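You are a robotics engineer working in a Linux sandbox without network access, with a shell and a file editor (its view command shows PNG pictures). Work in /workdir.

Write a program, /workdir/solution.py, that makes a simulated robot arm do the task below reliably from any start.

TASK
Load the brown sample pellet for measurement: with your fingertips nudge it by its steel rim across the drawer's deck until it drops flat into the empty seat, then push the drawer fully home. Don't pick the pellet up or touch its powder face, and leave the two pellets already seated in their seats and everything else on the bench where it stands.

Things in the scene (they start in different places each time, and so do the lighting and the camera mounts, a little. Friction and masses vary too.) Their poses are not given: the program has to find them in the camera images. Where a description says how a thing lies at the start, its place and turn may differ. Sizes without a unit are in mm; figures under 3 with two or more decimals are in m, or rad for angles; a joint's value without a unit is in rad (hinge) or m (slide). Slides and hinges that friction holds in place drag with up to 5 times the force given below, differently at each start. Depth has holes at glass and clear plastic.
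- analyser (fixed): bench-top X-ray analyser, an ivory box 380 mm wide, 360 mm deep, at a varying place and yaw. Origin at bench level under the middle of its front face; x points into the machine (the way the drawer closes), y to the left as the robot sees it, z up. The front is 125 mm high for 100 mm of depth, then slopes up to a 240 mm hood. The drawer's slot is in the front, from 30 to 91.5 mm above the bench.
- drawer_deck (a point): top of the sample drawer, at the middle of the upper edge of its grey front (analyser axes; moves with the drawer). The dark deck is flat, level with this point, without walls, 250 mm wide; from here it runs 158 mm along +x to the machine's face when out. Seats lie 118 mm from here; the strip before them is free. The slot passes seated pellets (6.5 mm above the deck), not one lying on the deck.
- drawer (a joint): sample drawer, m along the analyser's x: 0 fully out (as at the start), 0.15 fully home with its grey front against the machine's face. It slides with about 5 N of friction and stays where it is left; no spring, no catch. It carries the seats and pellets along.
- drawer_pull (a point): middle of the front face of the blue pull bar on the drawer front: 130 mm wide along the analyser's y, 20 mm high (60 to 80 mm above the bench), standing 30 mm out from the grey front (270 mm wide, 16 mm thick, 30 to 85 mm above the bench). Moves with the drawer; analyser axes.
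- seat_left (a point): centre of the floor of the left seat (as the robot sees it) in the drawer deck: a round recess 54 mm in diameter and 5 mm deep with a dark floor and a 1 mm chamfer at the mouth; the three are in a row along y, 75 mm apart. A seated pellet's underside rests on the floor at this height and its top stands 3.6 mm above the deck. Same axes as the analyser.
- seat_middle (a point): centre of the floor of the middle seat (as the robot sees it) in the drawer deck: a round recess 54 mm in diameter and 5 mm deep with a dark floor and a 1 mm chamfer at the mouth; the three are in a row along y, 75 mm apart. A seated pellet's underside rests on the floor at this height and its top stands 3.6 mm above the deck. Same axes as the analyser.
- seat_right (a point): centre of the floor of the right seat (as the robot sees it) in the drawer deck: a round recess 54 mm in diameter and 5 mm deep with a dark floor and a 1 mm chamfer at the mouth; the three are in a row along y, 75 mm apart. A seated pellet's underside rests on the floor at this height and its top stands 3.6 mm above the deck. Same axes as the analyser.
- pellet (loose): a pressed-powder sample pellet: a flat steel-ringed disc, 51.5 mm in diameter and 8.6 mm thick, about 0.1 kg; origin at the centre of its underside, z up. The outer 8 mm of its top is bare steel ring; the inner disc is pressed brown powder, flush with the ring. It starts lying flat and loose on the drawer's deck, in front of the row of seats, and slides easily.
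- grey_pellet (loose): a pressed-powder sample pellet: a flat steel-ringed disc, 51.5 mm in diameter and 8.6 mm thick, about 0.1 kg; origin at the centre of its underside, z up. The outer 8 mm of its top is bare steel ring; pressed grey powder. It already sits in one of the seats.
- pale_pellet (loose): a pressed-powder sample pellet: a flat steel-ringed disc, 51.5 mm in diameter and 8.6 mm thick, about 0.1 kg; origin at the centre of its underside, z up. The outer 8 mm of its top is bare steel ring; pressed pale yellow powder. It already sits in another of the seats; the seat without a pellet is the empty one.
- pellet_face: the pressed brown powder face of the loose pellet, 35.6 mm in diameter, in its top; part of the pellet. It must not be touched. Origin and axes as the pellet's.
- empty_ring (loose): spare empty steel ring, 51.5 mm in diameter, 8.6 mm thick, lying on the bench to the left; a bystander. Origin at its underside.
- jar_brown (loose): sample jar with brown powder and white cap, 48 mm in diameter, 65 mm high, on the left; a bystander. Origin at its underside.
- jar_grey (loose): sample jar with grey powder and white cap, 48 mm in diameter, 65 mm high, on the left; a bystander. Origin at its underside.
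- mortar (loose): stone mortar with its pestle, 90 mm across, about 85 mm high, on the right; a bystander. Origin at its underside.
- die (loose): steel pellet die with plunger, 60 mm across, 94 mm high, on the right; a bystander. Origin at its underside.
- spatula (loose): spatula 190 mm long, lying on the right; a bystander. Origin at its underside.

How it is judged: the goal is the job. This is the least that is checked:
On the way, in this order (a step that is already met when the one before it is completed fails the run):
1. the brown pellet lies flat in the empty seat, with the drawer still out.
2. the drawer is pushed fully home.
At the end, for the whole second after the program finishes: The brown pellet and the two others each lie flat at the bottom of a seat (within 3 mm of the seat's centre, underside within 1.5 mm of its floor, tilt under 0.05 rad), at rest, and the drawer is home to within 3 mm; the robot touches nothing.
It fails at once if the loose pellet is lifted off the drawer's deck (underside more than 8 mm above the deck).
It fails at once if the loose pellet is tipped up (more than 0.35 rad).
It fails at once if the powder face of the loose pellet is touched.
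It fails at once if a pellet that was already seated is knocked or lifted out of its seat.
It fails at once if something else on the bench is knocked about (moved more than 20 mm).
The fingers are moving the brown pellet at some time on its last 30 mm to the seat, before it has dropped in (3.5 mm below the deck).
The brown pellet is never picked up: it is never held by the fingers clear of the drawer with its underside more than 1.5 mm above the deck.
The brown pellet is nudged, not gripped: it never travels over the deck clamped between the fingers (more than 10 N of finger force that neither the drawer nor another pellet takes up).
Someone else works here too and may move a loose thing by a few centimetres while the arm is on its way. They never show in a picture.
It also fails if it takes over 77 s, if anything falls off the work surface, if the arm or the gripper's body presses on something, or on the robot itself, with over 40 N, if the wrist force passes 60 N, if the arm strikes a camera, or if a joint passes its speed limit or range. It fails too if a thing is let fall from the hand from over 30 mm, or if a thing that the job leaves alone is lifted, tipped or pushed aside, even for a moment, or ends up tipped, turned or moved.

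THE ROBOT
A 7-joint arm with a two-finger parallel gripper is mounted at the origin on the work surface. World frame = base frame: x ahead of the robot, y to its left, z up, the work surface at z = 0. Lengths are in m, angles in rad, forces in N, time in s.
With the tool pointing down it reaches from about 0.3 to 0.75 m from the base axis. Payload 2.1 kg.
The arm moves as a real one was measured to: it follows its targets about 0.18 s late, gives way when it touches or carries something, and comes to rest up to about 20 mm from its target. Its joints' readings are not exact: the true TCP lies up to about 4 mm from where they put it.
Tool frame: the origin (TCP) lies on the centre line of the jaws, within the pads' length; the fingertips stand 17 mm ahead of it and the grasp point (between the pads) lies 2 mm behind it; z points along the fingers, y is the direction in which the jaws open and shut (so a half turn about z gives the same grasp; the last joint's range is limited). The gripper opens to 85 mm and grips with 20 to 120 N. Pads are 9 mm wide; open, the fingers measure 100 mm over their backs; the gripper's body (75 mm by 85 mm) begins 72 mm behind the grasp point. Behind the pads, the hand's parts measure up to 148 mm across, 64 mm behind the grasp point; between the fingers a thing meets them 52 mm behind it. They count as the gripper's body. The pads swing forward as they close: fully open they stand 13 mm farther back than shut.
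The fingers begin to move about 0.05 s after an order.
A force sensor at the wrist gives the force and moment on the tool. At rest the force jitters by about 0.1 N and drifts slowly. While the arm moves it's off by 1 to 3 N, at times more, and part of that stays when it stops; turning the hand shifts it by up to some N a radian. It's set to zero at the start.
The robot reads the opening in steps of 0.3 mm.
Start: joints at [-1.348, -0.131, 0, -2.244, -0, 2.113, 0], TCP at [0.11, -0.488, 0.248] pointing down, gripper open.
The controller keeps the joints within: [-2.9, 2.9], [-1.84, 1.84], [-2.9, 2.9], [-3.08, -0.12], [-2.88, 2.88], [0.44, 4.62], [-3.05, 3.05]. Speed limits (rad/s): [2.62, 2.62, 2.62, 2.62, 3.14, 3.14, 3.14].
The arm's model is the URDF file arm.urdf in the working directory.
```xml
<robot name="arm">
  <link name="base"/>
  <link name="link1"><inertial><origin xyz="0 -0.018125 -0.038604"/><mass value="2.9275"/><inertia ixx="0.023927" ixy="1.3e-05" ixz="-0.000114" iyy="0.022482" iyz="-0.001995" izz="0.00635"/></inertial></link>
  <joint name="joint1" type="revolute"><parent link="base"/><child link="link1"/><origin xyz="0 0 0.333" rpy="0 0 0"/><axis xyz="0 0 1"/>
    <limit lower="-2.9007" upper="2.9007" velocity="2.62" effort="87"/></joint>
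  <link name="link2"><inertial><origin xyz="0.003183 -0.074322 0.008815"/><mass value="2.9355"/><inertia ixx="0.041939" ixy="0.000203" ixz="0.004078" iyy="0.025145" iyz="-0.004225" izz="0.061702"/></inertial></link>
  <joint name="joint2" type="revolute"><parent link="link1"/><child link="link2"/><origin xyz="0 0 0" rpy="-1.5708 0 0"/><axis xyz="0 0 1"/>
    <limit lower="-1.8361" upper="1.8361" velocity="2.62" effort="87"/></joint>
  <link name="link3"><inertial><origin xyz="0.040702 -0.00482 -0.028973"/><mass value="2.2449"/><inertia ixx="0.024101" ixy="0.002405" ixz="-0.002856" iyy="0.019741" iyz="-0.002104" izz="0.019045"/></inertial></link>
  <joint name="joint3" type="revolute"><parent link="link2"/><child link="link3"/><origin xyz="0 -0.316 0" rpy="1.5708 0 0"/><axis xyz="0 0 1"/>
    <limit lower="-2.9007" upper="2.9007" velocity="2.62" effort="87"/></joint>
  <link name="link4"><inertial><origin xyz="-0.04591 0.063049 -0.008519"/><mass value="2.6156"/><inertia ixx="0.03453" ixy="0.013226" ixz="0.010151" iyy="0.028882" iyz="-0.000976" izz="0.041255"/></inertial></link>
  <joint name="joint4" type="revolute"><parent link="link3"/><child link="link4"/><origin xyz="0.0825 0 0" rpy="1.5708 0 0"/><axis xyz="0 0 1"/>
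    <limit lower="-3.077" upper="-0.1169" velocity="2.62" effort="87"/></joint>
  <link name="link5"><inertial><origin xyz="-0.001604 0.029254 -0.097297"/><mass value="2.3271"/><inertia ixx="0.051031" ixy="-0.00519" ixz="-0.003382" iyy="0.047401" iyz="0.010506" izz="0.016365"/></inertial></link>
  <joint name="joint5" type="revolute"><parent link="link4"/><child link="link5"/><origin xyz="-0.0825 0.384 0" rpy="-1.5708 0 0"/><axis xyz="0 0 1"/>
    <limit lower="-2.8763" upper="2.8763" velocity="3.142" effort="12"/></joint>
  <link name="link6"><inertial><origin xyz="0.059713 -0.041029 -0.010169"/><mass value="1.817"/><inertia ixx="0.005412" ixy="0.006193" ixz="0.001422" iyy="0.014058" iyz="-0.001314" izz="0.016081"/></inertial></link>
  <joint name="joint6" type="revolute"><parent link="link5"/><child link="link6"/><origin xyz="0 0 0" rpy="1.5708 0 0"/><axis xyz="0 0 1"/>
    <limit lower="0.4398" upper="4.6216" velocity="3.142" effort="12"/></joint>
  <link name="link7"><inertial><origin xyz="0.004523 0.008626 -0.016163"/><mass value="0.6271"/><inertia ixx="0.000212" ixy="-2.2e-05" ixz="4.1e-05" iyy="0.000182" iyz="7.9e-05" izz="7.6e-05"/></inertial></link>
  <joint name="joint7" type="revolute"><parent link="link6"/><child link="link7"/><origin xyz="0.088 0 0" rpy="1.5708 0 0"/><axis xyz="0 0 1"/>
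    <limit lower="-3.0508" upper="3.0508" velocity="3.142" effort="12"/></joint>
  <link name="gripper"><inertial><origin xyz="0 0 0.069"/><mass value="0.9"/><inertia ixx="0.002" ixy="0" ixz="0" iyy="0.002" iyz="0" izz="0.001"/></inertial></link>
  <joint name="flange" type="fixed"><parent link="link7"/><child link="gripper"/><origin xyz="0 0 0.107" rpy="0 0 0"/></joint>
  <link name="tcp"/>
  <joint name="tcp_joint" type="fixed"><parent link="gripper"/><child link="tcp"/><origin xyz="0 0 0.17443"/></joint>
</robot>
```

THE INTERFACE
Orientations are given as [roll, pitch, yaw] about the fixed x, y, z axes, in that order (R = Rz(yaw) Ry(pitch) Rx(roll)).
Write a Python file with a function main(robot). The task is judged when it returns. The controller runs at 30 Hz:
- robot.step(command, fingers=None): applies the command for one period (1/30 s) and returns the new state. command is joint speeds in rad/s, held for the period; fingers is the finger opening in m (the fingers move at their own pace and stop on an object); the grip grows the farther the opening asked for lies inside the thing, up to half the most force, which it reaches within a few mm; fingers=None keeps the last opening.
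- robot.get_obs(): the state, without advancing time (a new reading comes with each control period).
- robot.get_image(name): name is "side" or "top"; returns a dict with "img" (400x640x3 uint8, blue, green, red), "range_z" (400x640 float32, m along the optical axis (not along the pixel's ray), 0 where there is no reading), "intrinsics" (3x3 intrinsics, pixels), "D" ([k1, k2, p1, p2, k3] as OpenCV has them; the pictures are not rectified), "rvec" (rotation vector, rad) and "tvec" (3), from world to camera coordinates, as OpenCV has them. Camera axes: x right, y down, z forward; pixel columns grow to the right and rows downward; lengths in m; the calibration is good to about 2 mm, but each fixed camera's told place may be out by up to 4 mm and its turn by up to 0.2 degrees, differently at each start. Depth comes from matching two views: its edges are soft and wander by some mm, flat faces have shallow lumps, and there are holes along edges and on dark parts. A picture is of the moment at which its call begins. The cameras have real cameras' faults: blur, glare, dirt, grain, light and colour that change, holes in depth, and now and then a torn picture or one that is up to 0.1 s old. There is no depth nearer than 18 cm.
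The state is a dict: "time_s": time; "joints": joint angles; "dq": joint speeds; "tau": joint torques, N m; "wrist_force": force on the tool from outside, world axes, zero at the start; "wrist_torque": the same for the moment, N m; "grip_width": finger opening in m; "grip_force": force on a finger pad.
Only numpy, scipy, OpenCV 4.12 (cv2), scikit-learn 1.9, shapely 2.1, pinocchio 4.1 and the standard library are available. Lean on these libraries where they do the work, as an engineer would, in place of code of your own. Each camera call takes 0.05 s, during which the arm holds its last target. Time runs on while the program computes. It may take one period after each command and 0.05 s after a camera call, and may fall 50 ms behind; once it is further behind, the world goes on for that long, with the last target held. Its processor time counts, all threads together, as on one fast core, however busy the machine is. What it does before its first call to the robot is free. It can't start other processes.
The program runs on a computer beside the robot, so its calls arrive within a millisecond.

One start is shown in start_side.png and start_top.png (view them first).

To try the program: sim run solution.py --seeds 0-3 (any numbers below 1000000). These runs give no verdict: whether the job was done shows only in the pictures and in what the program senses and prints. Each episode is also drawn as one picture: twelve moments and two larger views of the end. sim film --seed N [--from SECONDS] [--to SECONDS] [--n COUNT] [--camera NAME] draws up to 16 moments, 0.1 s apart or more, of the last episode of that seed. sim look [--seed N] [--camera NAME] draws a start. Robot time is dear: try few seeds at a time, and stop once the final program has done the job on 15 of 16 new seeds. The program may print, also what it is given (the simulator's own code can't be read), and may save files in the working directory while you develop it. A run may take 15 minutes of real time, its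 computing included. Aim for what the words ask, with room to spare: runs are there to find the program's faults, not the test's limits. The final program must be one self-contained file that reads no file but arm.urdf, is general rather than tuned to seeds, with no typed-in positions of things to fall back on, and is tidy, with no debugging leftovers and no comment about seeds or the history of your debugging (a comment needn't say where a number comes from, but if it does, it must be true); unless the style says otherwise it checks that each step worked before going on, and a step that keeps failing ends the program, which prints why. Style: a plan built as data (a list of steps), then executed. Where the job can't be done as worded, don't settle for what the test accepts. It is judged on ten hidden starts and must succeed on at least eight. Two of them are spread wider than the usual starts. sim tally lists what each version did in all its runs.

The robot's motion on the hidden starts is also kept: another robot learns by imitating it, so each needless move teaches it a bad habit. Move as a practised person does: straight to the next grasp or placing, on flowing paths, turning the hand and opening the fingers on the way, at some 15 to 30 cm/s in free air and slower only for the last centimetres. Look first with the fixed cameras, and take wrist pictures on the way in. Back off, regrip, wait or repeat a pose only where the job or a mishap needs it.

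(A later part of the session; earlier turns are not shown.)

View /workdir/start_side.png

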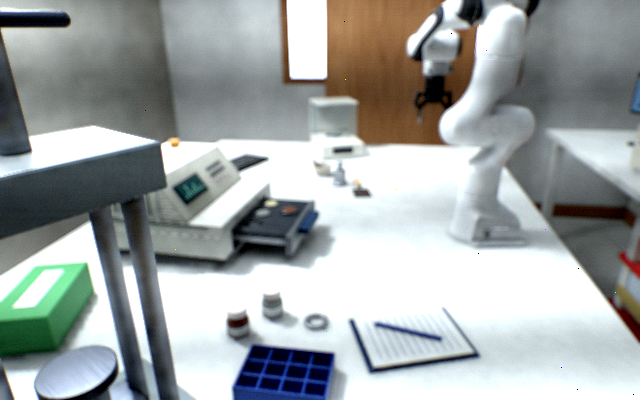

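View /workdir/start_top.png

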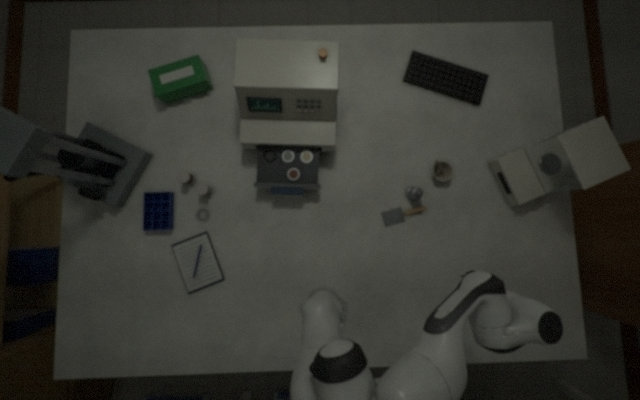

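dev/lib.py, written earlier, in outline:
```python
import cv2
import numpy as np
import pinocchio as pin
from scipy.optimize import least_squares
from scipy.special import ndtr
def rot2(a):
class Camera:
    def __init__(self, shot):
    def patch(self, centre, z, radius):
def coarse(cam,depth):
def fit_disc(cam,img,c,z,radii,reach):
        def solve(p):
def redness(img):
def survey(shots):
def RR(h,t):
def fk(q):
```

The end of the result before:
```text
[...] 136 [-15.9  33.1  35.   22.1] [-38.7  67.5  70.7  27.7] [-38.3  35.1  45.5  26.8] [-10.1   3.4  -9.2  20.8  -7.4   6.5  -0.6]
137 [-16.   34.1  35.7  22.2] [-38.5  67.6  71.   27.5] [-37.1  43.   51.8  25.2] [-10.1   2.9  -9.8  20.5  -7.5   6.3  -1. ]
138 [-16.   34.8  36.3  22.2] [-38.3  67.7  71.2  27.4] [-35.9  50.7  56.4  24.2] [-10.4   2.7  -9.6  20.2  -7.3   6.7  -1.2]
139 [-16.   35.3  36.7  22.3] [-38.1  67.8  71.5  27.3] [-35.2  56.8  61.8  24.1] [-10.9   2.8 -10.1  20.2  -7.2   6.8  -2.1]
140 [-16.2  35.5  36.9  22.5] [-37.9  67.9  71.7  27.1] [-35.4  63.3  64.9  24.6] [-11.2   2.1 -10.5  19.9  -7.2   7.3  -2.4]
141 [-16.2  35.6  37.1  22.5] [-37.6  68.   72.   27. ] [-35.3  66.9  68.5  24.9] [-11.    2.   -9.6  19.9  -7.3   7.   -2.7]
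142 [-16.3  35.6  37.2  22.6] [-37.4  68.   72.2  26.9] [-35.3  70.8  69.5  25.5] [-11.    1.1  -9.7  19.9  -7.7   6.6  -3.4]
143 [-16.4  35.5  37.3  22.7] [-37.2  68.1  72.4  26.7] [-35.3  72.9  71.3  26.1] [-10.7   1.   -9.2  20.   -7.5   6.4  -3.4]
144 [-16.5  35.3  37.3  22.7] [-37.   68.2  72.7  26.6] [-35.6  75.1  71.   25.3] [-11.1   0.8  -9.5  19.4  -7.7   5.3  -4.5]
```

```bash
cd /workdir; cat > dev/a3.py <<'E'
import sys;sys.path.insert(0,'dev')
from lib import *
import pickle
np.set_printoptions(precision=3,suppress=True,linewidth=200)
log,pics=pickle.load(open('data/id.pkl','rb'))
G=lambda k:np.array([l[k] for l in log])
t,q,qc,dq,tau=G('time_s'),G('joints'),G('qc'),G('dq'),G('tau')
g=np.array([pin.computeGeneralizedGravity(model,data,x).copy() for x in q])
for fr in('link7','gripper','tcp'):
  Js=[pin.computeFrameJacobian(model,data,x,model.getFrameId(fr),pin.LOCAL_WORLD_ALIGNED).copy() for x in q]
  for dl in(0,.02,.04,.05,.06,.07,.08):
    qd=np.array([np.interp(t-dl,t,qc[:,j]) for j in range(7)]).T;e=qd-q
    A=np.vstack([np.c_[np.diag(e[i]),J[:3].T@J[:3]@e[i],J[3:].T@J[3:]@e[i],-np.diag(dq[i]),-J[:3].T@J[:3]@dq[i],-J[3:].T@J[3:]@dq[i],np.eye(7)] for i,J in enumerate(Js)])
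    y=(tau-g).ravel();k=np.linalg.lstsq(A,y,rcond=None)[0];print(fr,dl,(A@k-y).std().round(3),k[:9].round(1),k[9:18].round(1),k[18:].round(2))
E
python3 dev/a3.py
```

```text
link7 0 0.163 [ 27.6  33.8  43.3  37.4  33.4  30.2  11.7 252.9   8.8] [ 4.2  8.9  5.9  8.   5.1  4.7  2.  37.9  2.1] [-0.15 -0.31 -0.04  0.44 -0.01  0.04  0.07]
link7 0.02 0.138 [ 27.8  32.2  47.5  37.4  34.   30.1  11.1 285.1  11.1] [ 3.9  8.3  7.3  7.7  4.6  4.1  1.7 37.   2.3] [-0.13 -0.26 -0.04  0.38 -0.01  0.01  0.06]
link7 0.04 0.117 [ 27.6  30.5  52.3  37.4  34.5  29.9  10.5 317.5  13.4] [ 3.7  7.8  8.8  7.5  4.1  3.5  1.4 34.7  2.4] [-0.12 -0.22 -0.03  0.33 -0.02 -0.01  0.06]
link7 0.05 0.109 [ 27.4  29.8  54.6  37.3  34.7  29.7  10.1 331.7  14.5] [ 3.5  7.5  9.4  7.4  3.8  3.2  1.3 32.8  2.4] [-0.11 -0.2  -0.03  0.3  -0.02 -0.02  0.05]
link7 0.06 0.104 [ 27.2  29.   57.1  37.3  34.8  29.5   9.8 345.7  15.6] [ 3.4  7.3 10.   7.3  3.5  2.9  1.1 30.6  2.4] [-0.1  -0.18 -0.03  0.28 -0.02 -0.02  0.05]
link7 0.07 0.102 [ 26.9  28.3  59.4  37.2  34.9  29.3   9.4 358.   16.6] [ 3.2  7.  10.5  7.1  3.2  2.5  1.  28.   2.4] [-0.1  -0.16 -0.02  0.25 -0.02 -0.03  0.05]
link7 0.08 0.103 [ 26.7  27.8  61.3  37.2  35.   29.1   9.1 367.7  17.5] [ 3.   6.8 10.7  7.   2.8  2.2  0.9 25.   2.4] [-0.09 -0.15 -0.02  0.24 -0.02 -0.04  0.05]
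gripper 0 0.128 [ 34.6  34.2  43.2  28.2  34.2  27.4  11.8 296.6   8.5] [ 5.7  8.   6.8  6.4  5.1  4.4  1.9 43.6  1.6] [-0.11 -0.21 -0.06  0.25  0.01  0.04  0.07]
gripper 0.02 0.093 [ 36.6  32.8  45.5  27.3  34.7  26.8  11.3 332.2  10.7] [ 5.4  7.4  6.8  6.1  4.5  3.7  1.7 43.   1.8] [-0.08 -0.15 -0.04  0.17  0.01  0.03  0.06]
gripper 0.04 0.058 [ 38.5  31.3  48.1  26.4  34.9  26.1  10.7 366.1  12.9] [ 5.   6.7  6.7  5.9  3.9  3.   1.4 40.7  1.9] [-0.04 -0.1  -0.03  0.1   0.01  0.01  0.05]
gripper 0.05 0.044 [ 39.2  30.8  49.4  26.   35.   25.7  10.4 380.4  13.9] [ 4.8  6.4  6.6  5.8  3.5  2.7  1.2 38.8  1.9] [-0.03 -0.08 -0.02  0.06  0.01  0.    0.05]
gripper 0.06 0.035 [ 40.   30.2  50.6  25.7  35.   25.3  10.1 393.7  14.8] [ 4.5  6.1  6.4  5.7  3.2  2.3  1.1 36.4  2. ] [-0.02 -0.05 -0.02  0.03  0.01 -0.01  0.05]
gripper 0.07 0.037 [ 40.6  29.8  51.8  25.4  35.   24.9   9.8 404.8  15.7] [ 4.2  5.8  6.1  5.6  2.8  2.   1.  33.6  2. ] [-0.01 -0.04 -0.01  0.01  0.01 -0.01  0.05]
gripper 0.08 0.046 [ 41.   29.4  52.7  25.3  35.   24.6   9.6 413.2  16.4] [ 3.8  5.6  5.7  5.5  2.4  1.6  0.9 30.3  1.9] [-0.   -0.02 -0.01 -0.01  0.01 -0.02  0.05]
tcp 0 0.168 [ 64.4  40.7  45.   21.5  34.6  16.2  13.8 239.8   3.3] [10.2  7.1  0.6  4.8  4.5  1.8  2.3 34.7  1.1] [ 0.   -0.12 -0.16  0.06  0.1   0.07  0.08]
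tcp 0.02 0.156 [ 69.6  40.3  42.5  20.8  34.9  14.6  13.9 260.6   4.4] [ 9.4  6.3 -2.6  4.6  4.   0.9  2.1 34.5  1.3] [ 0.05 -0.06 -0.15 -0.02  0.11  0.06  0.07]
tcp 0.04 0.15 [ 74.2  39.8  39.8  20.3  35.2  13.2  13.8 277.9   5.3] [ 8.3  5.6 -5.8  4.4  3.4  0.1  1.8 33.1  1.4] [ 0.08 -0.02 -0.13 -0.09  0.12  0.05  0.07]
tcp 0.05 0.151 [ 76.   39.7  38.5  20.2  35.2  12.6  13.8 284.3   5.8] [ 7.7  5.2 -7.2  4.3  3.  -0.3  1.7 31.8  1.4] [ 0.1  -0.   -0.12 -0.11  0.12  0.04  0.07]
tcp 0.06 0.154 [ 77.6  39.6  37.2  20.2  35.3  12.   13.8 289.6   6.1] [ 6.9  4.8 -8.7  4.2  2.7 -0.6  1.6 30.3  1.5] [ 0.11  0.01 -0.11 -0.13  0.12  0.04  0.07]
tcp 0.07 0.158 [ 78.9  39.5  36.   20.2  35.3  11.6  13.8 293.4   6.5] [  6.1   4.5 -10.1   4.1   2.4  -0.9   1.5  28.5   1.5] [ 0.12  0.02 -0.11 -0.15  0.12  0.04  0.06]
tcp 0.08 0.163 [ 79.8  39.5  34.9  20.3  35.3  11.3  13.7 295.9   6.8] [  5.3   4.1 -11.3   4.    2.   -1.2   1.3  26.3   1.6] [ 0.13  0.03 -0.1  -0.16  0.12  0.03  0.06]
```

```bash
cd /workdir; cat > dev/a4.py <<'E'
import sys;sys.path.insert(0,'dev')
from lib import *
import pickle
np.set_printoptions(precision=3,suppress=True,linewidth=200)
log,pics=pickle.load(open('data/id.pkl','rb'))
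G=lambda k:np.array([l[k] for l in log])
t,q,qc,dq,tau=G('time_s'),G('joints'),G('qc'),G('dq'),G('tau')
acc=np.gradient(dq,t,axis=0)
r=tau-np.array([pin.rnea(model,data,q[i],dq[i],acc[i]).copy() for i in range(len(q))])
free=(t<12.75)|(t>15.25)
for j in range(7):
    m=(abs(dq[:,j])>.004)&free
    A=np.c_[np.sign(dq[:,j]),np.ones(len(t)),dq[:,j],acc[:,j]][m];k=np.linalg.lstsq(A,r[m,j],rcond=None)[0]
    print(j,k,(A@k-r[m,j]).std(),(dq[m,j]>0).sum(),(dq[m,j]<0).sum())
    b=[-1,-.2,-.06,-.03,-.012,-.004,.004,.012,.03,.06,.2,1]
    print('    ',[ (round(float(np.mean(r[m2,j])),2) if m2.any() else None) for m2 in [(dq[:,j]>lo)&(dq[:,j]<hi)&free for lo,hi in zip(b,b[1:])]])
E
python3 dev/a4.py
```

View /workdir/pics/film_5_0.png

```text
0 [ 0.767 -0.3    0.654  0.227] 0.04306029486774872 139 79
     [None, None, -1.09, -1.07, -1.07, -0.33, 0.48, 0.45, 0.48, 0.6, 0.81]
1 [ 1.205 -1.134 -0.608  0.265] 0.05175129277023916 142 54
     [None, -2.31, -2.32, -2.31, -2.27, -0.82, 0.06, 0.06, 0.07, 0.0, None]
2 [ 0.585 -0.213  4.527  0.582] 0.06813166333577773 133 62
     [None, None, -0.96, -0.93, -0.9, 0.15, 0.46, 0.51, 0.51, 0.8, None]
3 [ 0.996  1.001 -0.494 -0.152] 0.08029792235728853 72 156
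     [0.13, 0.05, 0.01, 0.03, 0.06, 0.83, 1.9, 1.93, 1.99, 2.01, None]
4 [0.838 0.113 0.248 0.113] 0.033746570739199094 27 207
     [-0.84, -0.75, -0.73, -0.72, -0.74, -0.19, 0.97, 0.96, 0.95, None, None]
5 [ 0.563  0.097  0.076 -0.029] 0.03189758736879846 171 21
     [None, None, -0.46, -0.47, -0.46, 0.27, 0.66, 0.66, 0.66, 0.66, 0.68]
6 [ 0.513  0.003 -0.04   0.041] 0.03313541392271939 205 52
     [None, -0.5, -0.51, -0.52, -0.5, 0.12, 0.5, 0.52, 0.51, 0.51, 0.49]
```

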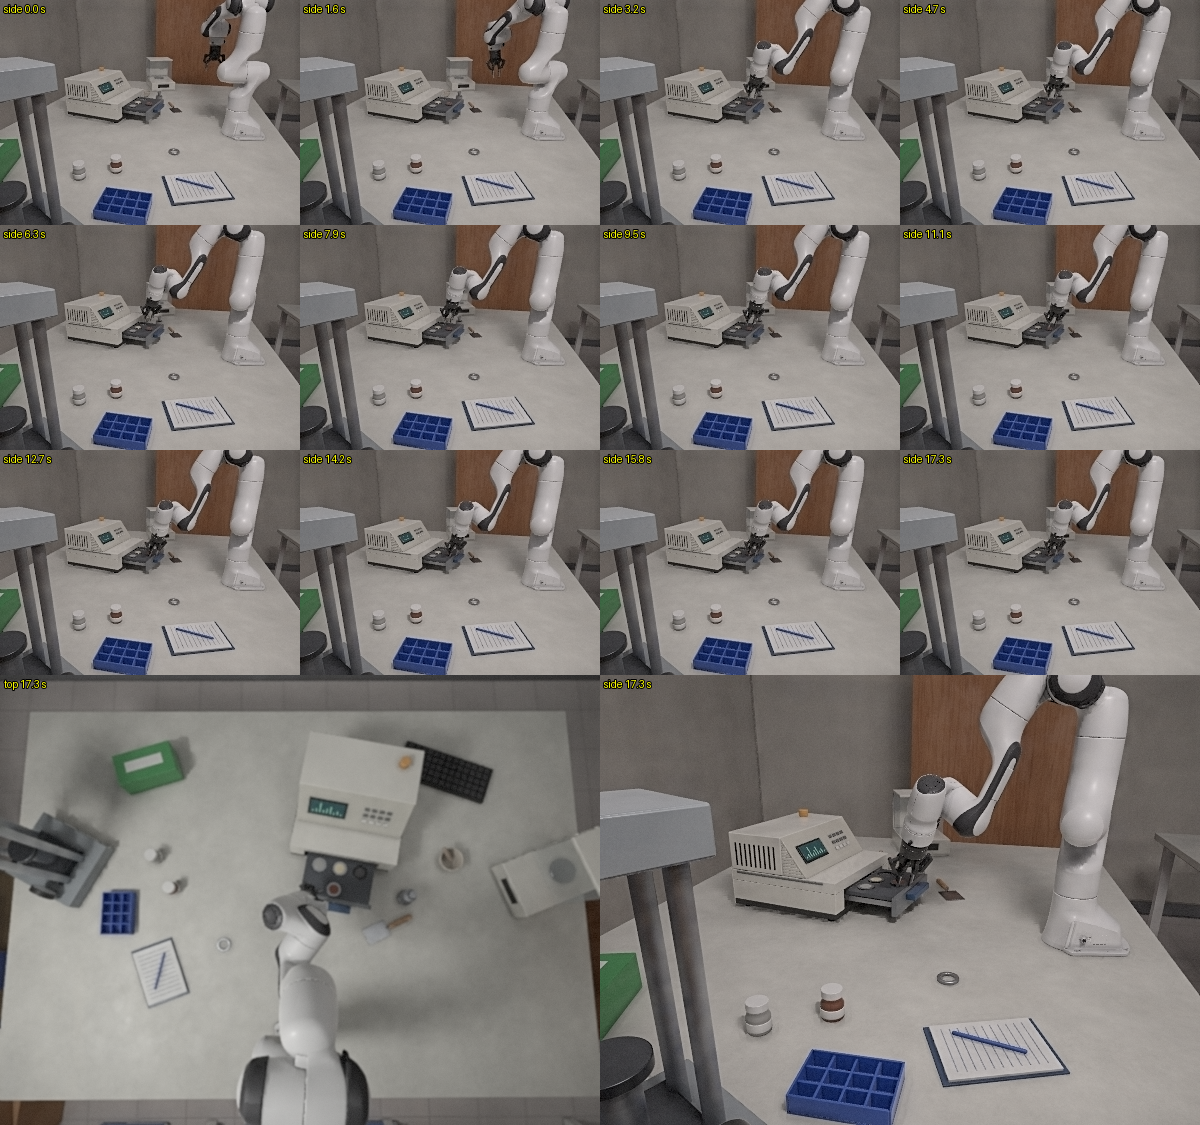

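```bash
cd /workdir; cat > solution.py <<'E'
"""Nudge the brown pellet into the empty seat of the analyser's drawer and push the drawer home.

The fingers stand a little apart and push the pellet's rim like a fork, so the pellet centres
itself between them without being gripped. The hand leans back, which keeps the pellet in sight
of the top camera: the camera steers the push, and a light touch on the deck sets its height.
"""
from collections import deque
from dataclasses import dataclass
from typing import Callable

import cv2
import numpy as np
import pinocchio as pin
from scipy.interpolate import BPoly
from scipy.optimize import least_squares
from scipy.special import ndtr

cv2.setNumThreads(1)

# The drawer, in its own axes: origin at the deck point, x into the machine, z above the bench.
DECK_Z, DECK_LENGTH, DECK_HALF_WIDTH = 0.085, 0.158, 0.125
FRONT_X, FRONT_HALF_WIDTH = -0.008, 0.135
PULL_X, PULL_HALF_WIDTH, PULL_Z, PULL_TOP = -0.038, 0.065, 0.070, 0.080
MACHINE_HALF_WIDTH, MACHINE_FRONT_TOP = 0.190, 0.125
TRAVEL = 0.150
SEATS = np.array([[0.118, 0.075], [0.118, 0.0], [0.118, -0.075]])
SEAT_R, SEAT_DEPTH = 0.027, 0.005
PELLET_R, FACE_R, PELLET_H = 0.02575, 0.0178, 0.0086
LOOSE_TOP = DECK_Z + PELLET_H
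SEATED_TOP = LOOSE_TOP - SEAT_DEPTH

# The hand. Its pose is [x, y, z, heading, lean], taken midway between the fingertips.
TIP_AHEAD, TIP_TO_WRIST, PAD_WIDTH, PAD_THICKNESS = 0.017, 0.298, 0.009, 0.0075
FORK_GAP = 0.034
FORK_DEPTH = np.sqrt(PELLET_R ** 2 - (FORK_GAP / 2) ** 2)
MAX_LEAN = np.radians(30)
MIN_WRIST_RADIUS = 0.295   # any nearer to the base axis and the elbow meets its stop
STANDOFF = 0.015           # room left behind the pellet when the fingers come down
SKIM = 0.0018              # height of the fingertips over the deck while they push
HOVER = 0.030

PERIOD = 1 / 30
TIME_BUDGET = 68.0
UP = np.array([0.0, 0.0, 1.0, 0.0, 0.0])


class StepFailed(Exception):
    """A step did not have its effect; the message says why."""


def unit(angle):
    return np.stack([np.cos(angle), np.sin(angle)], axis=-1)


def rotation(angle):
    return np.column_stack([unit(angle), unit(angle + np.pi / 2)])


def ease(u):
    u = np.clip(u, 0.0, 1.0)
    return u * u * (3 - 2 * u)


def bezier(*points):
    return BPoly(np.array(points)[:, None], [0.0, 1.0])


@dataclass
class Drawer:
    """Where the drawer stands when it is out."""
    origin: np.ndarray
    yaw: float
    empty: int = 0

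    def to_world(self, xy):
        return self.origin + np.asarray(xy) @ rotation(self.yaw).T

    def to_local(self, xy):
        return (xy - self.origin) @ rotation(self.yaw)

    @property
    def seat(self):
        return self.to_world(SEATS[self.empty])


# ---------------------------------------------------------------------------------- seeing

class TopCamera:
    """Finds the drawer and the pellets in the top camera's pictures."""

    def __init__(self, robot):
        self.robot = robot
        self.shot = shot = robot.get_image("top")
        to_camera = cv2.Rodrigues(np.asarray(shot["rvec"], float))[0]
        self.origin = -to_camera.T @ np.ravel(shot["tvec"])
        height, width = shot["range_z"].shape
        pixels = np.mgrid[:width, :height].T.astype(np.float32)
        plane = cv2.undistortPoints(pixels.reshape(-1, 1, 2), shot["intrinsics"], shot["D"])
        self.rays = np.dstack([plane.reshape(height, width, 2), np.ones((height, width))]) @ to_camera

    def picture(self, frames=1):
        """A colour picture; the median of several frames sheds grain and torn ones."""
        images = []
        for _ in range(frames):
            self.shot = self.robot.get_image("top")
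            images.append(self.shot["img"])
        return images[0] if frames == 1 else np.sort(images, axis=0)[frames // 2]

    def patch(self, image, centre, z, radius):
        """Places on the plane at height z, and colours, of the pixels within radius of centre."""
        shot = self.shot
        u, v = cv2.projectPoints(np.array([[*centre, z]]), shot["rvec"], shot["tvec"],
                                 shot["intrinsics"], shot["D"])[0].ravel().astype(int)
        n = int(1.3 * radius * shot["intrinsics"][0, 0] / (self.origin[2] - z)) + 2
        window = np.s_[max(v - n, 0):v + n + 1, max(u - n, 0):u + n + 1]
        rays = self.rays[window]
        xy = self.origin[:2] + rays[..., :2] * (z - self.origin[2]) / rays[..., 2:]
        inside = np.linalg.norm(xy - centre, axis=-1) < radius
        return xy[inside], image[window][inside].astype(float)

    def fit_disc(self, image, centre, z, outer=PELLET_R, facing=None):
        """Fit a blurred disc with a ring round it. Returns its centre and the colours of its face,
        ring and surround. With `facing`, the rear, where the fingers are, is left out."""
        for _ in range(2):
            xy, colours = self.patch(image, centre, z, outer + 0.007)
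            offsets = xy - centre
            if facing is not None:
                keep = offsets @ unit(facing) > -0.008
                offsets, colours = offsets[keep], colours[keep]

            def paint(p):
                r = np.linalg.norm(offsets - p[:2], axis=1)
                face, disc = ndtr((FACE_R - r) / p[2]), ndtr((outer - r) / p[2])
                basis = np.column_stack([face, disc - face, 1 - disc, offsets * (1 - disc)[:, None]])
                tones = np.linalg.lstsq(basis, colours, rcond=None)[0]
                return (basis @ tones - colours).ravel(), tones[:3]

            fit = least_squares(lambda p: paint(p)[0], [0.0, 0.0, 0.004], x_scale=0.001, max_nfev=8,
                                bounds=([-0.01, -0.01, 0.002], [0.01, 0.01, 0.008]), ftol=1e-3)
            centre = centre + fit.x[:2]
            if np.linalg.norm(fit.x[:2]) < 0.001:
                break
        return centre, paint(fit.x)[1]

    def outline_drawer(self):
        """The drawer's rough pose, from matching its outline against the latest depth picture."""
        cell, half, corner, shape = 0.005, 48, np.array([0.1, -0.7]), (180, 280)
        depth = self.shot["range_z"]
        cloud = self.origin + self.rays[depth > 0] * depth[depth > 0][:, None]
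        cells = np.floor((cloud[:, :2] - corner) / cell).astype(int)
        inside = ((cells >= 0) & (cells < shape)).all(axis=1)
        heights = np.full(shape, -1.0)
        heights[tuple(cells[inside].T)] = cloud[inside, 2]

        def levels(z):
            return np.dstack([abs(z - level) < 0.018 for level in (0.0, DECK_Z, MACHINE_FRONT_TOP)]).astype(np.float32)

        seen, matches = levels(heights), []
        grid = np.stack(np.mgrid[-half:half + 1, -half:half + 1], axis=-1) * cell
        for yaw in np.radians(np.arange(-44, 45, 4)):
            local = grid @ rotation(yaw) + SEATS[1]
            x, y = local[..., 0], abs(local[..., 1])
            model = np.full(x.shape, -1.0)
            model[(x > PULL_X - 0.03) & (x < DECK_LENGTH + 0.09) & (y < MACHINE_HALF_WIDTH)] = 0.0
            model[(x > DECK_LENGTH) & (model == 0.0)] = MACHINE_FRONT_TOP
            model[(x > FRONT_X) & (x < DECK_LENGTH) & (y < DECK_HALF_WIDTH)] = DECK_Z
            model[(x > PULL_X) & (x < FRONT_X) & (y < PULL_HALF_WIDTH)] = PULL_TOP
            template = levels(model)
            _, score, _, best = cv2.minMaxLoc(cv2.matchTemplate(seen, template, cv2.TM_CCORR))
            middle = corner + (np.array(best[::-1]) + half + 0.5) * cell
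            matches.append((score / template.sum(), Drawer(middle - rotation(yaw) @ SEATS[1], yaw)))
        score, drawer = max(matches, key=lambda match: match[0])
        if score < 0.55:
            raise StepFailed("no analyser with its drawer out is in sight")
        return drawer

    def find_drawer(self, image):
        """The drawer's exact pose, from its row of seats; the darkest seat is the empty one."""
        fits = [self.fit_disc(image, seat, SEATED_TOP) for seat in self.outline_drawer().to_world(SEATS)]
        empty = int(np.argmin([tones[1].mean() for _, tones in fits]))
        fits[empty] = self.fit_disc(image, fits[empty][0], DECK_Z - SEAT_DEPTH, SEAT_R)
        centres = np.array([centre for centre, _ in fits])
        row = centres[0] - centres[2]
        yaw = np.arctan2(-row[0], row[1])
        drawer = Drawer(centres.mean(axis=0) - rotation(yaw) @ SEATS[1], yaw, empty)
        if np.linalg.norm(drawer.to_world(SEATS) - centres, axis=1).max() > 0.0025:
            raise StepFailed("the three seats were not found in a row")
        return drawer

    def find_pellet(self, image, near, radius, facing=None, z=LOOSE_TOP):
        """The centre of the brown pellet within radius of `near`, or None if it is not plainly seen."""
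        xy, colours = self.patch(image, near, z, radius + FACE_R)
        redness = (colours[:, 2] - colours[:, 1]) / (colours[:, 2] + colours[:, 1] + 20)
        face_pixels = int(len(xy) * (FACE_R / (radius + FACE_R)) ** 2)
        reddest = xy[np.argsort(redness)[-face_pixels // 2:]]
        centre, (face, ring, deck) = self.fit_disc(image, np.median(reddest, axis=0), z, facing=facing)
        brown = face[2] > 1.25 * face[1] * ring[2] / max(ring[1], 1.0)
        ringed = ring.mean() > 1.15 * max(deck.mean(), face[0])
        return centre if brown and ringed and np.linalg.norm(centre - near) < radius else None

    def drawer_travel(self, image, drawer, near):
        """How far in the drawer stands, from the edge between its blue pull bar and its grey front."""
        xy, colours = self.patch(image, drawer.to_world([FRONT_X + near, 0.0]), PULL_TOP, PULL_HALF_WIDTH)
        x, y = drawer.to_local(xy).T
        x = x - FRONT_X
        keep = (abs(x - near + 0.004) < 0.016) & (abs(y) < PULL_HALF_WIDTH - 0.01)
        x, blueness = x[keep], (colours[:, 0] - colours[:, 2])[keep]
        fit = least_squares(lambda p: p[1] + p[2] * ndtr((p[0] - x) / 0.004) - blueness,
                            [near, 0.0, 30.0], x_scale=[0.001, 1, 1], loss="soft_l1", f_scale=4)
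        return fit.x[0] if fit.x[2] > 5 else None


# ---------------------------------------------------------------------------------- moving

class Arm:
    """Makes the fingertips follow a stream of poses, making up for the arm's lag and friction."""

    # The arm's impedance (per joint, and at the flange) and friction, fitted to its torque readings.
    JOINT_STIFFNESS = np.diag([40.0, 30, 50, 25, 35, 25, 10])
    JOINT_DAMPING = np.diag([4.0, 6, 5, 5, 3, 2, 1])
    FLANGE_STIFFNESS = np.diag([400.0] * 3 + [15.0] * 3)
    FLANGE_DAMPING = np.diag([37.0] * 3 + [2.0] * 3)
    FRICTION = np.array([0.77, 1.19, 0.68, 0.97, 0.85, 0.56, 0.51])
    TORQUE_BIAS = np.array([-0.3, -1.12, -0.22, 1.0, 0.11, 0.1, 0.0])
    LEAD = 0.1                      # an order takes this long to act
    GAIN_P, GAIN_D, GAIN_I = 0.8, 0.08, 3.0
    CREEP, CREEP_GAIN = 0.006, 2.0  # friction is fed forward in full above this joint speed
    LOWER = np.array([-2.9, -1.84, -2.9, -3.08, -2.88, 0.44, -3.05])
    UPPER = np.array([2.9, 1.84, 2.9, -0.12, 2.88, 4.62, 3.05])
    MAX_SPEED = 2.0
    MAX_FORCE = 45.0

    def __init__(self, robot):
        self.robot = robot
        self.model = pin.buildModelFromUrdf("arm.urdf")
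        self.data = self.model.createData()
        self.tcp, self.flange = self.model.getFrameId("tcp"), self.model.getFrameId("gripper")
        self.obs = robot.get_obs()
        self.target = np.array(self.obs["joints"])
        self.pose = self.measured()
        self.wanted = deque([(self.obs["time_s"], self.target, np.zeros(7))], maxlen=8)
        self.integral = np.zeros(7)
        self.force = np.zeros(3)

    def now(self):
        return self.robot.get_obs()["time_s"]

    def tip_frame(self, joints):
        pin.framesForwardKinematics(self.model, self.data, joints)
        return self.data.oMf[self.tcp] * pin.SE3(np.eye(3), np.array([0.0, 0.0, TIP_AHEAD]))

    def jacobian(self, joints, frame):
        return pin.computeFrameJacobian(self.model, self.data, joints, frame, pin.LOCAL_WORLD_ALIGNED)

    def measured(self):
        """The hand's pose according to the joint readings."""
        tip = self.tip_frame(np.array(self.robot.get_obs()["joints"]))
        axes = tip.rotation
        return np.array([*tip.translation, np.arctan2(axes[0, 1], -axes[1, 1]), np.arcsin(axes[2, 0])])

    def solve(self, pose, joints):
        """Inverse kinematics by the least joint motion from `joints`."""
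        axes = pin.rpy.rpyToMatrix(np.pi, -pose[4], pose[3])
        for _ in range(3):
            tip = self.tip_frame(joints)
            shift = pose[:3] - tip.translation - TIP_AHEAD * (axes[:, 2] - tip.rotation[:, 2])
            error = np.r_[shift, pin.log3(axes @ tip.rotation.T)]
            jac = self.jacobian(joints, self.tcp)
            joints = joints + jac.T @ np.linalg.solve(jac @ jac.T + 1e-4 * np.eye(6), error)
            joints = np.clip(joints, self.LOWER + 0.04, self.UPPER - 0.04)
        return joints

    def step(self, pose, push=np.zeros(3)):
        """One control period towards `pose`, leaning on the world with the force `push`."""
        obs = self.robot.get_obs()
        then, previous, previous_speed = self.wanted[-1]
        when = obs["time_s"] + self.LEAD
        joints = self.solve(pose, previous)
        speed = (joints - previous) / (when - then)
        acceleration = np.clip((speed - previous_speed) / (when - then), -3.0, 3.0)
        self.wanted.append((when, joints, speed))
        times, places, speeds = zip(*self.wanted)
        due, due_speed = (np.array([np.interp(obs["time_s"], times, column) for column in np.transpose(rows)])
                          for rows in (places, speeds))
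        error = due - obs["joints"]
        self.integral = np.clip(self.integral + self.GAIN_I * PERIOD * np.clip(error, -0.01, 0.01), -0.06, 0.06)

        jac = self.jacobian(joints, self.flange)
        stiffness = self.JOINT_STIFFNESS + jac.T @ self.FLANGE_STIFFNESS @ jac
        damping = self.JOINT_DAMPING + jac.T @ self.FLANGE_DAMPING @ jac
        torque = (damping @ speed + pin.crba(self.model, self.data, joints) @ acceleration + self.TORQUE_BIAS
                  + self.FRICTION * np.tanh((speed + self.CREEP_GAIN * error) / self.CREEP)
                  + self.jacobian(joints, self.tcp)[:3].T @ push)
        target = (joints + np.linalg.solve(stiffness, torque) + self.integral
                  + self.GAIN_P * error + self.GAIN_D * (due_speed - obs["dq"]))
        command = (np.clip(target, self.LOWER, self.UPPER) - self.target) / PERIOD
        command *= min(1.0, self.MAX_SPEED / max(abs(command).max(), 1e-9))
        self.target = self.target + command * PERIOD
        self.pose = np.array(pose)
        self.obs = self.robot.step(command, FORK_GAP)
        self.force += 0.6 * (self.obs["wrist_force"] - self.force)

    def ticks(self):
        """The time since the start of a move, once per control period."""
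        start = self.wanted[-1][0] - self.LEAD
        if self.now() - start > 4 * PERIOD:
            start = self.now() - PERIOD
        while True:
            if np.linalg.norm(self.force) > self.MAX_FORCE:
                raise StepFailed("the hand ran into something")
            yield self.now() - start

    def glide(self, points, speed, end_velocity=None):
        """Follow a Bezier curve from the present pose, carrying on from the present motion and ending
        at rest or with end_velocity. Yields the time left after each period."""
        polygon = np.array([self.pose, *points])
        path = bezier(*polygon)(np.linspace(0, 1, 20))
        length = np.linalg.norm(np.diff(path, axis=0) * [1, 1, 1, 0.2, 0.2], axis=1).sum()
        duration = 0.35 + length / speed
        curve, entry = bezier(*polygon), self.velocity()
        leave = np.zeros(5) if end_velocity is None else end_velocity
        for t in self.ticks():
            u = min(t / duration, 1.0)
            self.step(curve(ease(u)) + duration * u * (1 - u) * (entry * (1 - u) ** 2 - leave * u ** 2))
            yield duration - t
            if u == 1.0:
                return

    def move(self, points, speed, end_velocity=None):
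        for _ in self.glide(points, speed, end_velocity):
            pass

    def velocity(self):
        """The rate of change of the wanted pose."""
        _, joints, speed = self.wanted[-1]
        twist = self.jacobian(joints, self.tcp) @ speed
        linear = twist[:3] + np.cross(twist[3:], TIP_AHEAD * self.tip_frame(joints).rotation[:, 2])
        return np.array([*linear, twist[5], twist[3:5] @ unit(self.pose[3] - np.pi / 2)])


def lean_at(xy, heading):
    """The most that the hand can lean back with its fingertips at xy."""
    for lean in np.linspace(MAX_LEAN, 0.0, 31):
        if np.linalg.norm(xy - TIP_TO_WRIST * np.sin(lean) * unit(heading)) > MIN_WRIST_RADIUS:
            break
    return lean


def fork_reach(lean):
    """How far ahead of the fingertips the centre of a pellet lies when it rests against both."""
    return FORK_DEPTH + PAD_WIDTH / 2 * np.cos(lean)


def toe_drop(lean):
    """How far the lowest edge of a leaning fingertip lies below its middle."""
    return PAD_WIDTH / 2 * np.sin(lean)


@dataclass
class Route:
    """The pellet's way to the seat: rows of [x, y, hand heading] against the distance gone."""
    distances: np.ndarray
    rows: np.ndarray

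    @property
    def length(self):
        return self.distances[-1]

    def at(self, distance):
        """The row at this distance; beyond its ends the route runs straight on along the heading."""
        row = np.array([np.interp(distance, self.distances, column) for column in self.rows.T])
        row[:2] += (distance - np.clip(distance, 0.0, self.length)) * unit(row[2])
        return row


def plan_route(drawer, pellet):
    """Choose among smooth curves to the seat the plainest one that keeps the pellet in the fork, keeps
    pellet and fingers clear of the seated pellets, and starts with a finger over the deck."""
    start, seat = drawer.to_local(pellet), SEATS[drawer.empty]
    others = np.delete(SEATS, drawer.empty, axis=0)
    chord = np.linalg.norm(seat - start)
    bearing = np.arctan2(*(seat - start)[::-1])
    swing = np.radians(np.arange(-60, 61, 10))
    grid = np.meshgrid(bearing + swing, bearing + swing, np.radians([-18, -9, 0, 9, 18]), np.radians([-12, 0, 12]))
    first, last, first_slant, last_slant = (axis.ravel() for axis in grid)

    def curves(which, u):
        ends = np.ones((len(first[which]), 1))
        curve = bezier(ends * start, start + chord / 3 * unit(first[which]),
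                       seat - chord / 3 * unit(last[which]), ends * seat)
        turning = (last + last_slant - first - first_slant)[which] * ease(u)[:, None]
        return curve(u), curve(u, 1), (first + first_slant)[which] + turning

    def lack(amount, scale):
        return np.maximum(amount / scale, 0.0) ** 2

    places, tangents, headings = curves(np.s_[:], np.linspace(0, 1, 11))
    ahead, across = unit(headings), unit(headings + np.pi / 2) * (FORK_GAP + PAD_THICKNESS) / 2
    rates = np.linalg.norm(tangents, axis=-1)
    slant = np.arccos(np.clip((tangents * ahead).sum(axis=-1) / rates, -1, 1)).max(axis=0)
    fingers = places - fork_reach(MAX_LEAN) * ahead + np.array([across, -across])
    landing = fingers[:, 0] - (STANDOFF + PAD_WIDTH / 2) * ahead[0]
    on_deck = np.minimum(landing[..., 0] - FRONT_X, DECK_HALF_WIDTH - abs(landing[..., 1])).max(axis=0)
    cost = (rates.mean(axis=0) / 0.01 + abs(headings[-1] - headings[0]) / 0.4 + (slant / 0.25) ** 2
            + lack(slant - 0.4, 0.03) + lack(0.012 - on_deck, 0.002)
            + lack(abs(headings).max(axis=0) - 1.2, 0.15)
            + lack(FRONT_X + PELLET_R * 0.8 - places[..., 0].min(axis=0), 0.002))
    for other in others:
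        cost += lack(2 * PELLET_R + 0.010 - np.linalg.norm(places - other, axis=-1).min(axis=0), 0.002)
        cost += lack(PELLET_R + 0.017 - np.linalg.norm(fingers - other, axis=-1).min(axis=(0, 1)), 0.002)
        cost += lack(PELLET_R + 0.017 - np.linalg.norm(landing - other, axis=-1).min(axis=0), 0.001)
    places, _, headings = curves([np.argmin(cost)], np.linspace(0, 1, 200))
    places = drawer.to_world(places[:, 0])
    distances = np.r_[0.0, np.linalg.norm(np.diff(places, axis=0), axis=1).cumsum()]
    return Route(distances, np.column_stack([places, headings + drawer.yaw]))


# ---------------------------------------------------------------------------------- the job

class Job:
    """The steps of the job, and what they learn for one another."""

    def __init__(self, robot):
        self.camera = TopCamera(robot)
        self.arm = Arm(robot)
        self.drawer = self.pellet = self.route = self.lean = self.pull_at_start = None
        self.deck_z = DECK_Z        # the deck's height according to the joint readings
        self.offset = np.zeros(2)   # where the camera sees the fork, less where the joints put it

    def fork_pose(self, distance, height):
        """The hand's pose with the fork at this distance along the route and this height over the deck."""
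        x, y, heading = self.route.at(distance)
        xy = np.array([x, y]) - self.offset - fork_reach(self.lean) * unit(heading)
        return np.array([*xy, self.deck_z + toe_drop(self.lean) + height, heading, self.lean])

    def aim(self, pellet):
        self.pellet = pellet
        self.route = plan_route(self.drawer, pellet)
        heading = self.route.at(0.0)[2]
        self.lean = lean_at(pellet - (fork_reach(MAX_LEAN) + STANDOFF) * unit(heading), heading)

    def spot_pellet(self, image, facing=None):
        """Look for the brown pellet anywhere on the deck."""
        middle = self.drawer.to_world([DECK_LENGTH / 2 - 0.02, 0.0])
        return self.camera.find_pellet(image, middle, DECK_HALF_WIDTH, facing)

    def survey(self):
        image = self.camera.picture(3)
        self.drawer = self.camera.find_drawer(image)
        self.pull_at_start = self.camera.drawer_travel(image, self.drawer, 0.0)
        pellet = self.spot_pellet(image)
        if pellet is None or self.pull_at_start is None:
            raise StepFailed("the brown pellet or the pull bar is not in sight")
        self.aim(pellet)

    def reach_behind_pellet(self):
        """Fly to just above the landing place, and aim anew if the pellet has been moved meanwhile."""
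        arm = self.arm
        for _ in range(4):
            goal = self.fork_pose(-STANDOFF, HOVER)
            far = np.linalg.norm(goal[:2] - arm.pose[:2])
            above = goal + UP * min(0.1, far / 4)
            looks = [0.7, 0.35, 0.0] if far > 0.1 else [0.0]
            for left in arm.glide([above, goal], 0.25 if far > 0.1 else 0.15, -0.05 * UP):
                if looks and left <= looks[0]:
                    looks.pop(0)
                    pellet = self.spot_pellet(self.camera.picture(), goal[3])
                    if pellet is not None and np.linalg.norm(pellet - self.pellet) > 0.004:
                        self.aim(pellet)
                        break
            else:
                if pellet is None:
                    raise StepFailed("the pellet is out of sight")
                return
        raise StepFailed("the pellet does not stay in one place")

    def step_back_and_look(self):
        """Lift the hand out of the camera's way and find the pellet again."""
        arm = self.arm
        high = arm.pose.copy()
        high[2] = max(high[2], DECK_Z + 0.05)
        aside = high.copy()
        aside[:2] -= 0.06 * unit(high[3])
        aside[4] = lean_at(aside[:2], aside[3])
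        arm.move([high, aside], 0.15)
        pellet = self.spot_pellet(self.camera.picture(3))
        if pellet is not None:
            self.aim(pellet)

    def touch_deck(self):
        """Lower the fingertips until they feel the deck."""
        arm = self.arm
        expected = self.fork_pose(-STANDOFF, 0.0)
        creep, calm = 0.014, deque(maxlen=10)
        for _ in arm.glide([expected + 0.007 * UP], 0.1, -creep * UP):
            calm.append(arm.force[2])
            if arm.force[2] - np.median(calm) > 5.0:
                raise StepFailed("the fingers met something above the deck")
        for t in arm.ticks():
            arm.step(expected + (0.007 - creep * t) * UP)
            if arm.force[2] - np.median(calm) > 1.5:
                break
            calm.append(arm.force[2])
            if creep * t > 0.016:
                raise StepFailed("the deck is not where it should be")
        pose = arm.measured()
        deck_z = pose[2] - toe_drop(pose[4])
        if abs(deck_z - DECK_Z) > 0.0065:
            raise StepFailed("the fingers met something other than the deck")
        self.deck_z = deck_z
        arm.restart(self.fork_pose(-STANDOFF, 0.0))

    def nudge_into_seat(self):
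        """Skim along the route, steering by where the camera sees the pellet, until it is over the seat."""
        arm, route = self.arm, self.route
        end = route.length + SEAT_R - PELLET_R + 0.0005
        distance, speed, last, next_look = -STANDOFF, 0.0, 0.0, 0.0
        sightings, calm, steer = deque(maxlen=3), deque(maxlen=20), np.zeros(2)
        for t in arm.ticks():
            dt, last = t - last, t
            speed = min(speed + 0.15 * dt, 0.05, 0.010 + 1.0 * (end - distance))
            distance = min(distance + speed * dt, end)
            if sightings:
                wish = 4.0 * (np.median(sightings, axis=0) - self.offset)
                wish *= min(1.0, 0.4 * speed / max(np.linalg.norm(wish), 1e-9))
                steer += 0.5 * (wish - steer)
                self.offset = self.offset + steer * dt
            arm.step(self.fork_pose(distance, SKIM * ease(t / 0.15)))
            calm.append(arm.force.copy())
            load = arm.force - np.median(calm, axis=0)
            if t > 0.8 and np.linalg.norm(load) > 3.0:
                if route.length - distance < 0.006:
                    break
                raise StepFailed("the pellet or the fingers caught on something")
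            if distance >= end:
                break
            if t > next_look and 0.012 < distance < route.length - 0.010:
                next_look = t + 0.2
                pose = arm.measured()
                fork = pose[:2] + fork_reach(pose[4]) * unit(pose[3])
                pellet = self.camera.find_pellet(self.camera.picture(), fork + self.offset, 0.02, pose[3])
                if pellet is not None:
                    sightings.append(pellet - fork)
        self.back_off(0.012, 0.004)

    def back_off(self, distance, rise):
        arm = self.arm
        clear = arm.pose + rise * UP
        clear[:2] -= distance * unit(clear[3])
        arm.move([clear], 0.08)

    def check_seated(self):
        pellet = self.camera.find_pellet(self.camera.picture(3), self.drawer.seat, 0.03, self.arm.pose[3], SEATED_TOP)
        if pellet is None:
            raise StepFailed("the pellet is not seen at the seat")
        miss = np.linalg.norm(pellet - self.drawer.seat)
        if miss > 0.002:
            raise StepFailed(f"the pellet lies {1000 * miss:.1f} mm off the seat's centre")

    def pull_pose(self, travel):
        """The hand's pose with the fingertips on the pull bar of a drawer that is this far in."""
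        yaw = self.drawer.yaw
        lean = min(lean_at(self.drawer.to_world([PULL_X - 0.03, 0.0]), yaw), np.radians(22))
        xy = self.drawer.to_world([PULL_X + travel - PAD_WIDTH / 2, 0.0]) - self.offset
        return np.array([*xy, PULL_Z - 0.002 + self.deck_z - DECK_Z, yaw, lean])

    def reach_pull_bar(self):
        arm = self.arm
        goal, out = self.pull_pose(-0.012), self.pull_pose(-0.032)
        arm.move([arm.pose + 0.045 * UP, out + 0.08 * UP, out + 0.025 * UP, goal], 0.2,
                 np.r_[0.04 * unit(goal[3]), 0, 0, 0])
        if np.linalg.norm(arm.measured()[:3] - goal[:3]) > 0.015:
            raise StepFailed("the hand did not get in front of the pull bar")

    def push_drawer_home(self):
        """Push until the drawer stops against the machine, then let go of it."""
        arm = self.arm
        inward = np.r_[unit(self.drawer.yaw), 0.0]
        origin = self.pull_pose(0.0)
        travel = (arm.pose - origin)[:3] @ inward
        speed, last, idle, effort = 0.04, 0.0, arm.force @ inward, 0.0
        drags = []
        for t in arm.ticks():
            dt, last = t - last, t
            limit = 0.04 if travel < 0.004 else min(0.15, 0.02 + 3.0 * max(TRAVEL - 0.006 - travel, 0.0))
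            speed = min(speed + 0.4 * dt, limit)
            travel += speed * dt
            resistance = idle - arm.force @ inward
            reached = (arm.measured() - origin)[:3] @ inward
            if reached < TRAVEL - 0.02:
                effort += 0.25 * (0.85 * max(resistance, 0.0) - effort)
                if reached > 0.02:
                    drags.append(resistance)
            arm.step(origin + np.r_[travel * inward, 0, 0], effort * inward)
            drag = np.median(drags) if drags else 27.0
            if resistance > drag + 8.0 or travel - reached > 0.035:
                break
        arm.restart(arm.measured())
        self.back_off(0.035, 0.0)
        if reached < TRAVEL - 0.012:
            raise StepFailed(f"the drawer stuck {1000 * (TRAVEL - reached):.0f} mm short of home")

    def check_home(self):
        edge = self.camera.drawer_travel(self.camera.picture(3), self.drawer, TRAVEL)
        if edge is None:
            raise StepFailed("the pull bar is not seen at the machine's face")
        short = TRAVEL - (edge - self.pull_at_start)
        if short > 0.0025:
            raise StepFailed(f"the drawer stands {1000 * short:.1f} mm short of home")


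@dataclass
class Step:
    """An action that raises StepFailed unless it worked, and how to go on if it did not."""
    name: str
    action: Callable
    recovery: Callable = None
    resume_at: str = None
    tries: int = 3


def build_plan(job):
    again = dict(recovery=job.step_back_and_look, resume_at="reach behind the pellet")
    return [
        Step("find the drawer and the pellet", job.survey),
        Step("reach behind the pellet", job.reach_behind_pellet, **again),
        Step("touch the deck", job.touch_deck, **again),
        Step("nudge the pellet into the seat", job.nudge_into_seat, **again),
        Step("check that the pellet is seated", job.check_seated, **again),
        Step("reach the pull bar", job.reach_pull_bar, tries=1),
        Step("push the drawer home", job.push_drawer_home, tries=2),
        Step("check that the drawer is home", job.check_home, resume_at="push the drawer home", tries=2),
    ]


def execute(plan, clock):
    names = [step.name for step in plan]
    failures = dict.fromkeys(names, 0)
    index = 0
    while index < len(plan):
        step = plan[index]
        try:
            step.action()
            index += 1
        except StepFailed as reason:
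            failures[step.name] += 1
            if failures[step.name] >= step.tries or clock() > TIME_BUDGET:
                print(f"Gave up: could not {step.name}: {reason}.")
                return
            print(f"Trying again to {step.name}: {reason}.")
            if step.recovery:
                step.recovery()
            index = names.index(step.resume_at or step.name)
    print("The pellet is seated and the drawer is home.")


def main(robot):
    job = Job(robot)
    execute(build_plan(job), job.arm.now)
E
python3 - <<'E'
import re
s=open('/workdir/solution.py').read()
s=s.replace('''    def ticks(self):''','''    def restart(self, pose):
        """Drop the motion under way and carry on from `pose`, at rest."""
        when, joints, _ = self.wanted[-1]
        self.wanted.clear()
        self.wanted.append((when, self.solve(pose, joints), np.zeros(7)))
        self.pose = np.array(pose)

    def ticks(self):''')
open('/workdir/solution.py','w').write(s)
E
cat > dev/mock.py <<'E'
"""Offline arm model (fitted impedance, delay, Coulomb friction, deck contact, drawer) for servo tuning."""
import sys;sys.path.insert(0,'.')
import numpy as np,pinocchio as pin,solution as S
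from collections import deque
class Mock:
    def __init__(s,rng,var=.25):
        s.m=pin.buildModelFromUrdf('arm.urdf');s.d=s.m.createData();s.rng=rng
        s.q=np.array([-1.348,-0.131,0,-2.244,0,2.113,0]);s.v=np.zeros(7);s.qc=s.q.copy();s.t=0;s.h=1/300
        s.F=S.Arm.FRICTION*(1+var*rng.uniform(-1,1,7));s.b=S.Arm.TORQUE_BIAS*(1+var*rng.uniform(-1,1,7))
        s.buf=deque([s.qc.copy()]*20,maxlen=20);s.lam=np.zeros(7);s.f=np.zeros(3);s.log=[];s.ext=lambda p,v:np.zeros(3)
        s.fl=s.m.getFrameId('gripper');s.tcp=s.m.getFrameId('tcp');s.mk()
    def mk(s): s.obs=dict(time_s=s.t,joints=s.q+s.rng.normal(0,3e-5,7),dq=s.v+s.rng.normal(0,7e-4,7),wrist_force=s.f+s.rng.normal(0,.3,3))
    def get_obs(s): return s.obs
    def adv(s,c,n):
        A=S.Arm
        for i in range(n):
            s.qc=s.qc+c*s.h;s.buf.append(s.qc)
            J=pin.computeFrameJacobian(s.m,s.d,s.q,s.fl,pin.LOCAL_WORLD_ALIGNED)
            pin.framesForwardKinematics(s.m,s.d,s.q);T=s.d.oMf[s.tcp];p=T.translation+.017*T.rotation[:,2]
            Jt=J[:3]-pin.skew(p-s.d.oMf[s.fl].translation)@J[3:]
            s.f=s.ext(p,Jt@s.v)
            K=A.JOINT_STIFFNESS+J.T@A.FLANGE_STIFFNESS@J;D=A.JOINT_DAMPING+J.T@A.FLANGE_DAMPING@J
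            M=pin.crba(s.m,s.d,s.q)+np.diag([.2,.2,.2,.1,.08,.06,.06])
            W=np.linalg.inv(M+s.h*D)
            v=W@(M@s.v+s.h*(K@(s.buf[0]-s.q)-s.b+Jt.T@s.f))+s.h*W@s.lam
            for it in range(3):
                for j in range(7):
                    l=min(max(s.lam[j]-v[j]/(s.h*W[j,j]),-s.F[j]),s.F[j]);v=v+s.h*W[:,j]*(l-s.lam[j]);s.lam[j]=l
            s.v=v;s.q=s.q+s.h*v;s.t+=s.h
        s.mk();s.log.append((s.t,p,s.q,s.v,s.f,c))
    def step(s,c,f=None): s.adv(np.array(c),10);return s.obs
class Cam:
    def __init__(s,r): s.r=r
    def picture(s,n=1):
        for i in range(n): s.r.adv(np.zeros(7),15)
    def find_pellet(s,im,near,rad,*a):
        return s.job.pellet if rad>.1 else near-s.job.offset+s.err
def episode(seed,var=.25,full=False):
    rng=np.random.default_rng(seed);r=Mock(rng,var);S.TopCamera=Cam
    j=S.Job(r);j.camera.job=j;j.camera.err=rng.uniform(-4e-3,4e-3,2)
    j.drawer=S.Drawer(np.array([rng.uniform(.43,.53),rng.uniform(-.15,.15)]),rng.uniform(-.3,.3),rng.integers(3))
    j.aim(j.drawer.to_world([rng.uniform(.033,.055),rng.uniform(-.06,.06)]))
    r.ext=lambda p,v:np.array([0,0,max(0,(S.DECK_Z+S.toe_drop(j.lean)-p[2])*2e4-60*v[2]*(p[2]<S.DECK_Z+S.toe_drop(j.lean)))])
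    j.reach_behind_pellet();n0=len(r.log);j.touch_deck();n1=len(r.log)
    bo=j.back_off;j.back_off=lambda *a:None;j.nudge_into_seat();n2=len(r.log);j.back_off=bo
    pe=j.arm.pose.copy();lat=(j.arm.measured()-pe)[:2]@S.rotation(pe[3]);bo(.012,.004)
    over=max((l[1][:2]-pe[:2])@S.unit(pe[3]) for l in r.log[n2:])
    z=np.array([l[1][2] for l in r.log[n1+12:n2]])-S.DECK_Z-S.toe_drop(j.lean)
    out=[z.min()*1e3,z.max()*1e3,lat[1]*1e3,over*1e3,max(l[4][2] for l in r.log),max(abs(l[3]).max() for l in r.log),np.abs(np.diff([l[5] for l in r.log[n1:n2] if l[5].any()],axis=0)).mean(),r.log[n0][0],r.log[n1][0],r.log[n2][0],min(l[2][3] for l in r.log)]
    return (out,r,j) if full else out
if __name__=='__main__':
    np.set_printoptions(precision=2,suppress=True,linewidth=200)
    print('zmin zmax lat over Fz vmax rough t0 t1 t2 q4')
    for s in range(12):
        try: print(np.array(episode(s)))
        except S.StepFailed as e: print(s,e)
E
OMP_NUM_THREADS=1 python3 dev/mock.py
```

```text
zmin zmax lat over Fz vmax rough t0 t1 t2 q4
[ 1.41  1.81 -0.07 -0.    3.72  0.86  0.08  3.38  4.52  7.47 -2.84]
[ 0.46  1.75 -0.17  0.33  4.    0.86  0.07  3.32  4.48  7.33 -2.92]
[ 1.41  2.06  0.11  0.23  3.15  0.78  0.07  3.48  4.62  7.57 -2.86]
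[ 1.24  1.92 -0.41  0.04  4.5   1.01  0.07  3.25  4.38  7.2  -2.95]
[ 1.32  2.03 -0.25  0.37  4.09  1.19  0.08  3.62  4.72  8.15 -2.66]
[ 0.92  2.61  0.14  0.26  4.33  1.3   0.09  3.32  4.42  8.67 -2.63]
[ 1.41  1.95 -0.11  0.25  3.17  0.74  0.07  3.32  4.45  7.55 -2.86]
[ 1.41  2.   -0.01  0.3   3.94  1.08  0.1   3.38  4.52  8.77 -2.88]
[  1.24   2.91  63.69 -13.12   4.66   1.07   0.16   2.92   4.05   8.27  -2.76]
[ 1.34  2.09  0.02  0.1   3.64  0.92  0.06  3.02  4.15  6.97 -2.7 ]
[ 1.32  2.22  0.02  0.1   5.08  0.86  0.08  3.02  4.15  7.03 -2.84]
[ 1.29  2.2   0.15  0.24  4.44  1.16  0.09  3.35  4.48  8.82 -2.75]
```

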